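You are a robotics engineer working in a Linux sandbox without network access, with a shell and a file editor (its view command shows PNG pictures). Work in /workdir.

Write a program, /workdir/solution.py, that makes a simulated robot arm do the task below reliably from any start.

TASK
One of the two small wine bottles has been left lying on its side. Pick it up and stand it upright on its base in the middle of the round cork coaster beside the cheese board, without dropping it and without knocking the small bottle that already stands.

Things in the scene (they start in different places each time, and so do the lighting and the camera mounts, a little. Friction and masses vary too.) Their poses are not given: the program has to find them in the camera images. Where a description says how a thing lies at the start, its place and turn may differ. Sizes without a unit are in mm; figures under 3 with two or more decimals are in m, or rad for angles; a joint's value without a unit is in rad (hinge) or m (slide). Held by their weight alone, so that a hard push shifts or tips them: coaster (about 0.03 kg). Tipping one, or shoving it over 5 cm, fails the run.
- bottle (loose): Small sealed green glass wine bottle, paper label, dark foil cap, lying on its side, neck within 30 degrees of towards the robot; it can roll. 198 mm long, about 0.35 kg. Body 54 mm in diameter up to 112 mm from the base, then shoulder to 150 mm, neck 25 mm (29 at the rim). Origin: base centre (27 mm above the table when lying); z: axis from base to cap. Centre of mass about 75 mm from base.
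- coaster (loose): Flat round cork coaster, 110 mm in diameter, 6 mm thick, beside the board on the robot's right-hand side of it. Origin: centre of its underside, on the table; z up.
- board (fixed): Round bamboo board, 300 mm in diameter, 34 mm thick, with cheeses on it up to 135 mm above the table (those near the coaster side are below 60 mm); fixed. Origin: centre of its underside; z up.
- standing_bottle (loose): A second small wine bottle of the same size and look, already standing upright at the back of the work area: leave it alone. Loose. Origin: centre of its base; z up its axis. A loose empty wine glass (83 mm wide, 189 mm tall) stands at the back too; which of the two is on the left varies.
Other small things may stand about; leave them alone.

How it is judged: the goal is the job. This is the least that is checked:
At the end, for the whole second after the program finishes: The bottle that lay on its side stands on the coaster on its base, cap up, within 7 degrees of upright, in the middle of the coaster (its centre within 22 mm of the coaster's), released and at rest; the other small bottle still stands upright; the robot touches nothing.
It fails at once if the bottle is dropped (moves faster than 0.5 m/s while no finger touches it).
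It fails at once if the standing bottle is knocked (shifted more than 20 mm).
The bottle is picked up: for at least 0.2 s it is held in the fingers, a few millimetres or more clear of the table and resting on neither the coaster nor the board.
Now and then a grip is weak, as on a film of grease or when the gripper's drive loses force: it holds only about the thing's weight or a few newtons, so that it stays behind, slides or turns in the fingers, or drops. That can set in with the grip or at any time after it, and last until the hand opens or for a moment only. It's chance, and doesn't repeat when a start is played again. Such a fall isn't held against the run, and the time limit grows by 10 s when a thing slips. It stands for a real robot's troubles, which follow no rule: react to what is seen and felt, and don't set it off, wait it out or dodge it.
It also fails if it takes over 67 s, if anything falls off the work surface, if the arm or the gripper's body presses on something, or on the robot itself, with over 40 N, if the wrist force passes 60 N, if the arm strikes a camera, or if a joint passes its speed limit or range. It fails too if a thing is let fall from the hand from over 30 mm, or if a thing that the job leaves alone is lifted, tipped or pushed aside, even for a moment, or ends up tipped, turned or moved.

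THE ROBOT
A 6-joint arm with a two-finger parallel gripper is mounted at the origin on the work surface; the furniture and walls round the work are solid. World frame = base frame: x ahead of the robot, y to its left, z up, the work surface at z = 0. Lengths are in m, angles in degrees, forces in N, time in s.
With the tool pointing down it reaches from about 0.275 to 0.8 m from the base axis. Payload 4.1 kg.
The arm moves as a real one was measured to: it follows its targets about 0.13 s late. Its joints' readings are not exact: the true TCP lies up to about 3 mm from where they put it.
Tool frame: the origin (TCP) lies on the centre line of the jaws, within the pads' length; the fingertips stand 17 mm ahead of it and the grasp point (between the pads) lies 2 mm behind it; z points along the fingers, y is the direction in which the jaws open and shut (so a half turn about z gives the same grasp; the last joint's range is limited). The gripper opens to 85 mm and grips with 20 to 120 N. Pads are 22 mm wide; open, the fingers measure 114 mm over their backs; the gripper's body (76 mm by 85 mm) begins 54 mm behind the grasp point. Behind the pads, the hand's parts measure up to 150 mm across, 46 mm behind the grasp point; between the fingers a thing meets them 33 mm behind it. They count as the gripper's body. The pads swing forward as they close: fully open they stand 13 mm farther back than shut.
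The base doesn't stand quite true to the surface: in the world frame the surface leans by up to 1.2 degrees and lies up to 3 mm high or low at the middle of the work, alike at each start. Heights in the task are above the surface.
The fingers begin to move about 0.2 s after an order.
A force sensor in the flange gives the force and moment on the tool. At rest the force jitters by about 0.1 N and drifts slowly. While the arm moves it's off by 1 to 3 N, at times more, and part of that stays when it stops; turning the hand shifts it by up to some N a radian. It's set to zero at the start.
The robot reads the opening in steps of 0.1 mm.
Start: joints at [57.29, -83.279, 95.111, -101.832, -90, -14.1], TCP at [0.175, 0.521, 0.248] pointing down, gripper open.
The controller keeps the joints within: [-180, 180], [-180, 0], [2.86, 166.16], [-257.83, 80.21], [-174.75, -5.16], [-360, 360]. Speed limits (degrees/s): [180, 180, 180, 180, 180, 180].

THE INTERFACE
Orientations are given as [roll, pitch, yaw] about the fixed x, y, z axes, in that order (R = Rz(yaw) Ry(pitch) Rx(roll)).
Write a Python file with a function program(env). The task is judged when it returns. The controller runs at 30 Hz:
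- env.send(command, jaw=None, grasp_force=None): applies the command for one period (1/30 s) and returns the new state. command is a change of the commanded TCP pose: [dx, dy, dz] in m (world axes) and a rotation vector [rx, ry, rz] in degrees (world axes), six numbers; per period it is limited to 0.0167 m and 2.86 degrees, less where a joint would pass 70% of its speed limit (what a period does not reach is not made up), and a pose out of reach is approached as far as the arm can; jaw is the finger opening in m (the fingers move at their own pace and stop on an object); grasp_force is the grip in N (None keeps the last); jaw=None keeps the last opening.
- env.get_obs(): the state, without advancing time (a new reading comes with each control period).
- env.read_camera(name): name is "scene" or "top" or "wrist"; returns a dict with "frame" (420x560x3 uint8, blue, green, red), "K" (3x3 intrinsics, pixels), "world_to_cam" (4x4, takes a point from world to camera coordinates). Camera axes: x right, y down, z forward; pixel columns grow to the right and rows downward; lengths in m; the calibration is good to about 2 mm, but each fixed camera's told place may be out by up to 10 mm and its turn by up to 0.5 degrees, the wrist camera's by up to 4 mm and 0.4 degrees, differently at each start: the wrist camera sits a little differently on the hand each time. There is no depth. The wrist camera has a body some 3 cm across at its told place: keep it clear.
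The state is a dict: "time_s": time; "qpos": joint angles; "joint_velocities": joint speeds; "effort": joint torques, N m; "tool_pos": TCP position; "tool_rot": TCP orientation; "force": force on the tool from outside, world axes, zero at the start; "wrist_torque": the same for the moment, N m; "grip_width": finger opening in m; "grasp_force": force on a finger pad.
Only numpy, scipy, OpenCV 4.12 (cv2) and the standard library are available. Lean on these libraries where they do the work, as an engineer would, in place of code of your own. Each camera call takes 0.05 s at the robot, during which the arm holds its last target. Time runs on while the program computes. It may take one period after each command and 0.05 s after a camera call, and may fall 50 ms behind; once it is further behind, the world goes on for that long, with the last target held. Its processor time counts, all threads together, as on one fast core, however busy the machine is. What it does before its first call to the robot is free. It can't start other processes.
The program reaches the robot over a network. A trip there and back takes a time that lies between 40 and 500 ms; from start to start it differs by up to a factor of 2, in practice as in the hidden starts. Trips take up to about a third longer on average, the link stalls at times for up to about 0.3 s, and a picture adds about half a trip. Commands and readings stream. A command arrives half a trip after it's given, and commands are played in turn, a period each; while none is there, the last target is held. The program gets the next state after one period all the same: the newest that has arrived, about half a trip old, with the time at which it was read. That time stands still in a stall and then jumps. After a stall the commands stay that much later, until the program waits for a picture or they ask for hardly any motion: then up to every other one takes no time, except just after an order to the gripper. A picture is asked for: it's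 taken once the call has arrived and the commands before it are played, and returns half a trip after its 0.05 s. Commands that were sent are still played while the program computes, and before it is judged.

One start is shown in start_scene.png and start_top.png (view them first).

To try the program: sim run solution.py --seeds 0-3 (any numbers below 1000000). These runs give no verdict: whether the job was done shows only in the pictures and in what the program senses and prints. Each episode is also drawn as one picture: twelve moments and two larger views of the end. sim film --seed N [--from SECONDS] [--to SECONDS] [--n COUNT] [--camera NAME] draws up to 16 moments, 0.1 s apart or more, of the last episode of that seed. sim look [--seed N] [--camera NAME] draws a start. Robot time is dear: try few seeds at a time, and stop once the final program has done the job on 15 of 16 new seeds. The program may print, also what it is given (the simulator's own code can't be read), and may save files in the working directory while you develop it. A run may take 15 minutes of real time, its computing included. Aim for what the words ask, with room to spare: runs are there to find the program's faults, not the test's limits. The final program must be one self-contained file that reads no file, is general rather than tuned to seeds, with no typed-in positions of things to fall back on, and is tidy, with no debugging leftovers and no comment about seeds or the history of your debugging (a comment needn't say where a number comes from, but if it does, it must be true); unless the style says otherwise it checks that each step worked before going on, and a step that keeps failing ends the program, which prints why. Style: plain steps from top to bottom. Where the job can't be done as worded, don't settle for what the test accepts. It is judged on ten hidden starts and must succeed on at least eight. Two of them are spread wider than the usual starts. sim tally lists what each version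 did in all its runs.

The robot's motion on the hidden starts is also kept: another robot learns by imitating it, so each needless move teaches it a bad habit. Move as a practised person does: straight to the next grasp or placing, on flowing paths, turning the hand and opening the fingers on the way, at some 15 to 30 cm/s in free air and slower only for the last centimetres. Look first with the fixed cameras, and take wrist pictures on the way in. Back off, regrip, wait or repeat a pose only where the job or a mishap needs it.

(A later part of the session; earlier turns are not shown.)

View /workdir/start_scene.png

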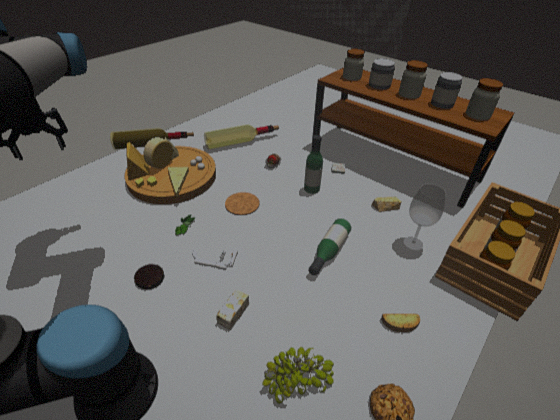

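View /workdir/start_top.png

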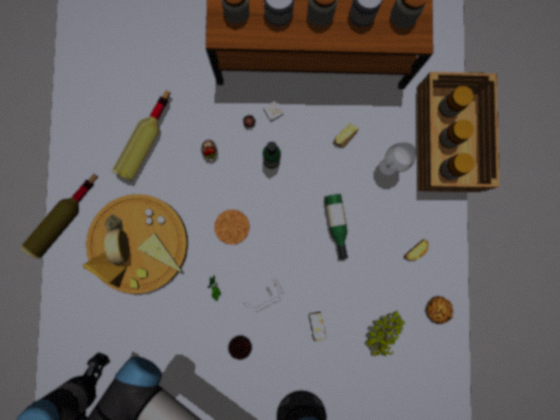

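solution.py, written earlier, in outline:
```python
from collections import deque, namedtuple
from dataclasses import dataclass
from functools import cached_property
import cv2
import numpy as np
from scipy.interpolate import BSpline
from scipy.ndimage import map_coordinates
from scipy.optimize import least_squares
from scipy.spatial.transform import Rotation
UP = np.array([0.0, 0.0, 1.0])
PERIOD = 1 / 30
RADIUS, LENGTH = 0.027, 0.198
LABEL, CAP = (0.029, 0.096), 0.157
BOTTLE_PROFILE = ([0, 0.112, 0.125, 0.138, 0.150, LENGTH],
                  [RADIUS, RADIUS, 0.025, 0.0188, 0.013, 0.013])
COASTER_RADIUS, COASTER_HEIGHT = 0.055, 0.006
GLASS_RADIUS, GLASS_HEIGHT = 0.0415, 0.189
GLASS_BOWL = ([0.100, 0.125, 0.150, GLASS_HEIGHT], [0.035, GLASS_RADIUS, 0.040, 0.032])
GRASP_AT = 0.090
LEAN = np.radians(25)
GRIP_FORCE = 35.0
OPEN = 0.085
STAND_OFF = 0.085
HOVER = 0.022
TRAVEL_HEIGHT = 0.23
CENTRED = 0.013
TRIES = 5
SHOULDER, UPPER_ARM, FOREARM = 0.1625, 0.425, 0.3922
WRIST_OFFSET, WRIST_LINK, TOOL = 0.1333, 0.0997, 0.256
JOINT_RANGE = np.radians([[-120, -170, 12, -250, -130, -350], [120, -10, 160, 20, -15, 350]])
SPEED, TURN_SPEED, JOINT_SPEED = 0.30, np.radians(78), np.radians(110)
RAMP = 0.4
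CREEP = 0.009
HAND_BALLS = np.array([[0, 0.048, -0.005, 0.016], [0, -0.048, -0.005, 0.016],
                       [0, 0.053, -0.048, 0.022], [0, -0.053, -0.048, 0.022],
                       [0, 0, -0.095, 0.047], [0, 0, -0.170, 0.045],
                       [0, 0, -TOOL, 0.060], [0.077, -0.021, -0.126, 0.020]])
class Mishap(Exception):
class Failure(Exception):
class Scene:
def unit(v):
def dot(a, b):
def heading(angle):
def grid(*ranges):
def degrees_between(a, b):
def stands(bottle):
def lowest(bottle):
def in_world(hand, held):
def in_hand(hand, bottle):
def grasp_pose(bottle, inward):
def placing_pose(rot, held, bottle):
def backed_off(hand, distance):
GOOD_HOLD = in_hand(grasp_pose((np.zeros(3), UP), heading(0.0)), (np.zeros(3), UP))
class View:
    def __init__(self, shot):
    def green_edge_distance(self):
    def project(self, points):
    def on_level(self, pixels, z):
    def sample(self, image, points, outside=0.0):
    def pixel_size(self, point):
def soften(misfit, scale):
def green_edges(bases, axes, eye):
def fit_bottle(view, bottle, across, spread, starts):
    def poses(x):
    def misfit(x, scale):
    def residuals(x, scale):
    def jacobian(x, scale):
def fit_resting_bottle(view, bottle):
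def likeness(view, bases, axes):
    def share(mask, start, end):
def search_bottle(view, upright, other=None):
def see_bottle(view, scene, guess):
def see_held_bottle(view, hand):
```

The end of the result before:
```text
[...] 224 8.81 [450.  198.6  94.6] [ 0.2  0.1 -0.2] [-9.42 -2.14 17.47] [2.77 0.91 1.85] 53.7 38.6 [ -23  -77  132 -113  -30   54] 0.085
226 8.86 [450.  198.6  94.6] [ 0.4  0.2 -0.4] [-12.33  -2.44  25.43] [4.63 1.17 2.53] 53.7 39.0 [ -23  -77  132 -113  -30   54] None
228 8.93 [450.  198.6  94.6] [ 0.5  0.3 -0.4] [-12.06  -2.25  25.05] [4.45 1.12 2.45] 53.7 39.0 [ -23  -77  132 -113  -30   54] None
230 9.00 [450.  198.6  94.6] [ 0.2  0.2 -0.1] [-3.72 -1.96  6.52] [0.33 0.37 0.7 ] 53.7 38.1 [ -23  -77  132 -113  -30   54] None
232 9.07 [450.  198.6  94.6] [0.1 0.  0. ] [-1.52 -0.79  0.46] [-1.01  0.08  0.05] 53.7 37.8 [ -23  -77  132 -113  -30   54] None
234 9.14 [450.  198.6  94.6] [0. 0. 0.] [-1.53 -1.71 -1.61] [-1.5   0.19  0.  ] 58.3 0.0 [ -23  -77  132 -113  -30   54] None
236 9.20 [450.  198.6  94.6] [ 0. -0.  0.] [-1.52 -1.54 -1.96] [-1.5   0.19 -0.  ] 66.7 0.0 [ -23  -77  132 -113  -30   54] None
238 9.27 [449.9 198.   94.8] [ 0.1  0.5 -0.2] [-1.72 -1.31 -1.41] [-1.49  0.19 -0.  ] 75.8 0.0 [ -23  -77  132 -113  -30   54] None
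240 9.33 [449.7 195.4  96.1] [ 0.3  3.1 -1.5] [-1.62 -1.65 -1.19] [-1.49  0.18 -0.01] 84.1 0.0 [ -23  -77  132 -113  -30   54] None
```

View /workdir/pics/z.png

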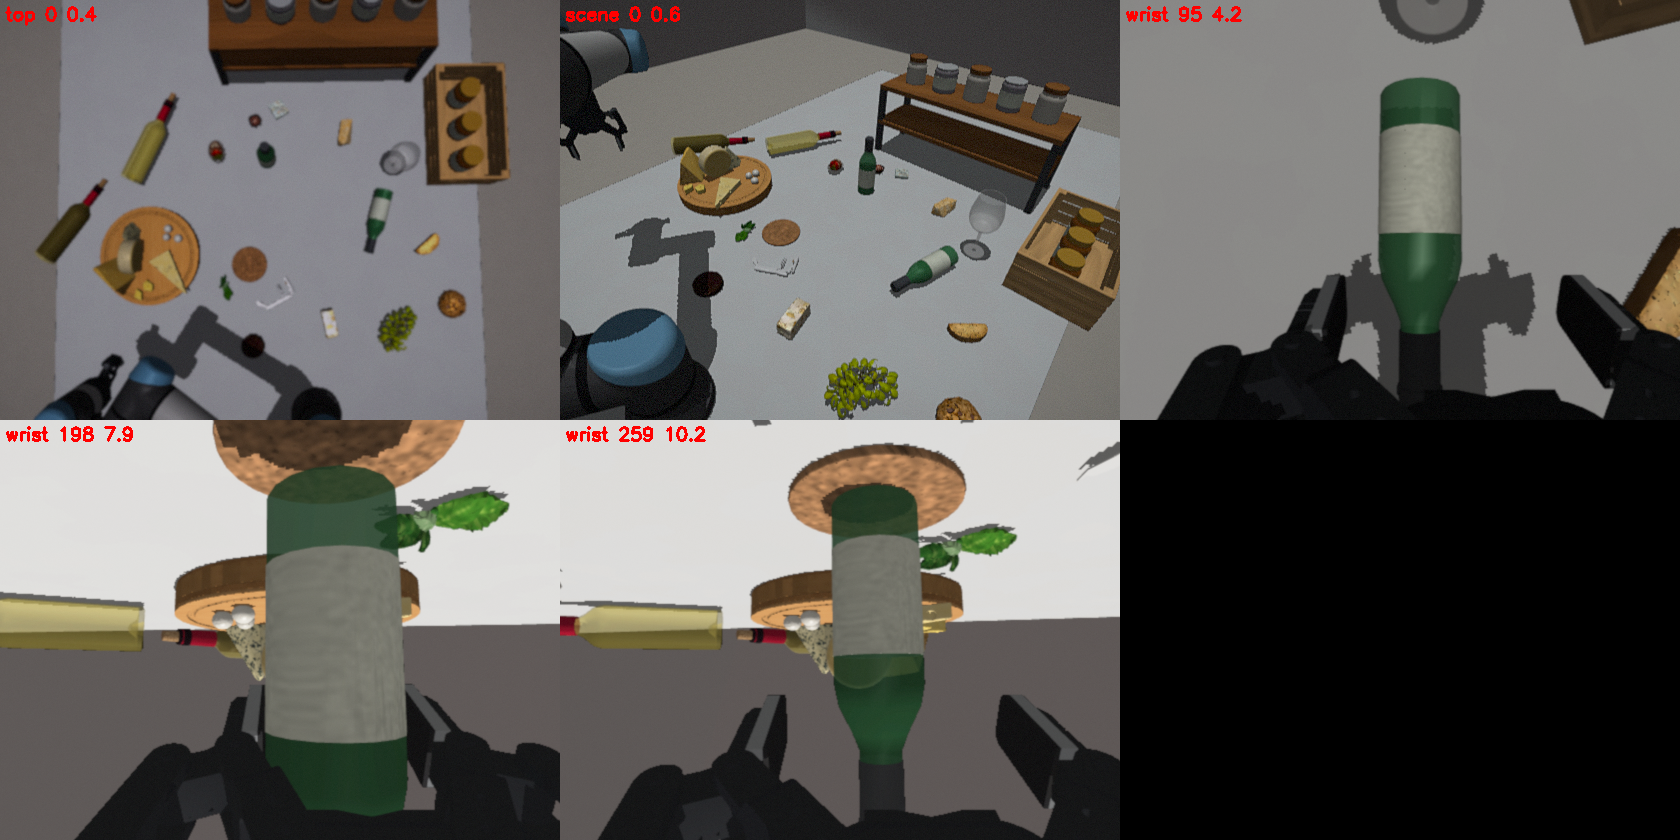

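```bash
cd /workdir; cat > t4.py <<'E'
import pickle,glob,time,sys
from solution import *
np.set_printoptions(precision=1,suppress=True,linewidth=200,legacy='1.25')
for f in sys.argv[1:]:
    log,shots=pickle.load(open(f,'rb'))
    class E:
        def get_obs(s): return shots[0][2]
        def read_camera(s,n): return shots[0][3]
    a=Arm(E()); W=[s for s in shots if s[0]=='wrist']
    if len(W)!=4: print(f,len(W)); continue
    n,i,ob,sh=W[2]; v=View(sh); h=a.pose_in(v); H=see_held_bottle(v,h); b=in_world(h,H)
    c,rim=fit_coaster(v,np.r_[b[0][:2],.006]); pred=placing_pose(h[1],H,(c,UP))[0]
    a.pose=h
    P=[(l[3]['tool_pos'][2],a.upward_push(l[3],ob)) for l in log[i:W[3][1]]]
    k=next(j for j,p in enumerate(P) if p[1]>2.5)
    v=View(W[3][3]); b2,m=fit_resting_bottle(v,(c,UP)); c2,r2=fit_coaster(v,c)
    j=next(j for j,l in enumerate(log) if l[3]['grasp_force']>20); out=[]; a.readings.clear(); t0=log[j][3]['time_s']
    for l in log[j:i]:
        a.state=x=l[3]; a.pose=a.measured_pose()
        if not a.readings or x['time_s']>a.readings[-1]['time_s']: a.readings.append(x)
        if x['time_s']>t0+1.2: out.append(a.sudden_push())
    print(f,'early %.1f'%((P[k][0]-pred[2])*1e3),'pre %.1f peak %.1f'%(max(p[1] for p in P[:k-2]),max(p[1] for p in P)),'rim %.2f %.2f'%(rim,r2),'cz %.1f'%(c[2]*1e3),(c2-c)*1e3,(b2[0]-c2)*1e3,'m %.2f'%m,'sudden %.1f %.1f'%(min(out),max(out)))
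E
python t4.py d/r217*.pkl
```

```text
d/r21792797599.pkl early 2.8 pre 0.9 peak 18.3 rim 0.42 0.72 cz 0.8 [ 0.4  5.  -0.5] [-0.1 -3.6  2.1] m 0.97 sudden -1.9 0.3
d/r21794077023.pkl early 2.5 pre 1.0 peak 24.3 rim 0.39 0.72 cz 3.8 [-0.2  4.6 -0.6] [ 0.6 -2.   1.9] m 0.93 sudden -0.8 0.4
d/r21794298896.pkl early 2.3 pre 0.9 peak 41.7 rim 0.39 0.72 cz 1.1 [-0.3  5.7 -1.1] [ 0.9 -4.2  2.4] m 0.95 sudden -1.8 0.9
d/r21794855933.pkl early 2.3 pre 0.9 peak 16.4 rim 0.44 0.78 cz 4.5 [ 1.   3.4 -0.9] [-1.  -2.9  1.6] m 0.95 sudden -1.9 0.8
```

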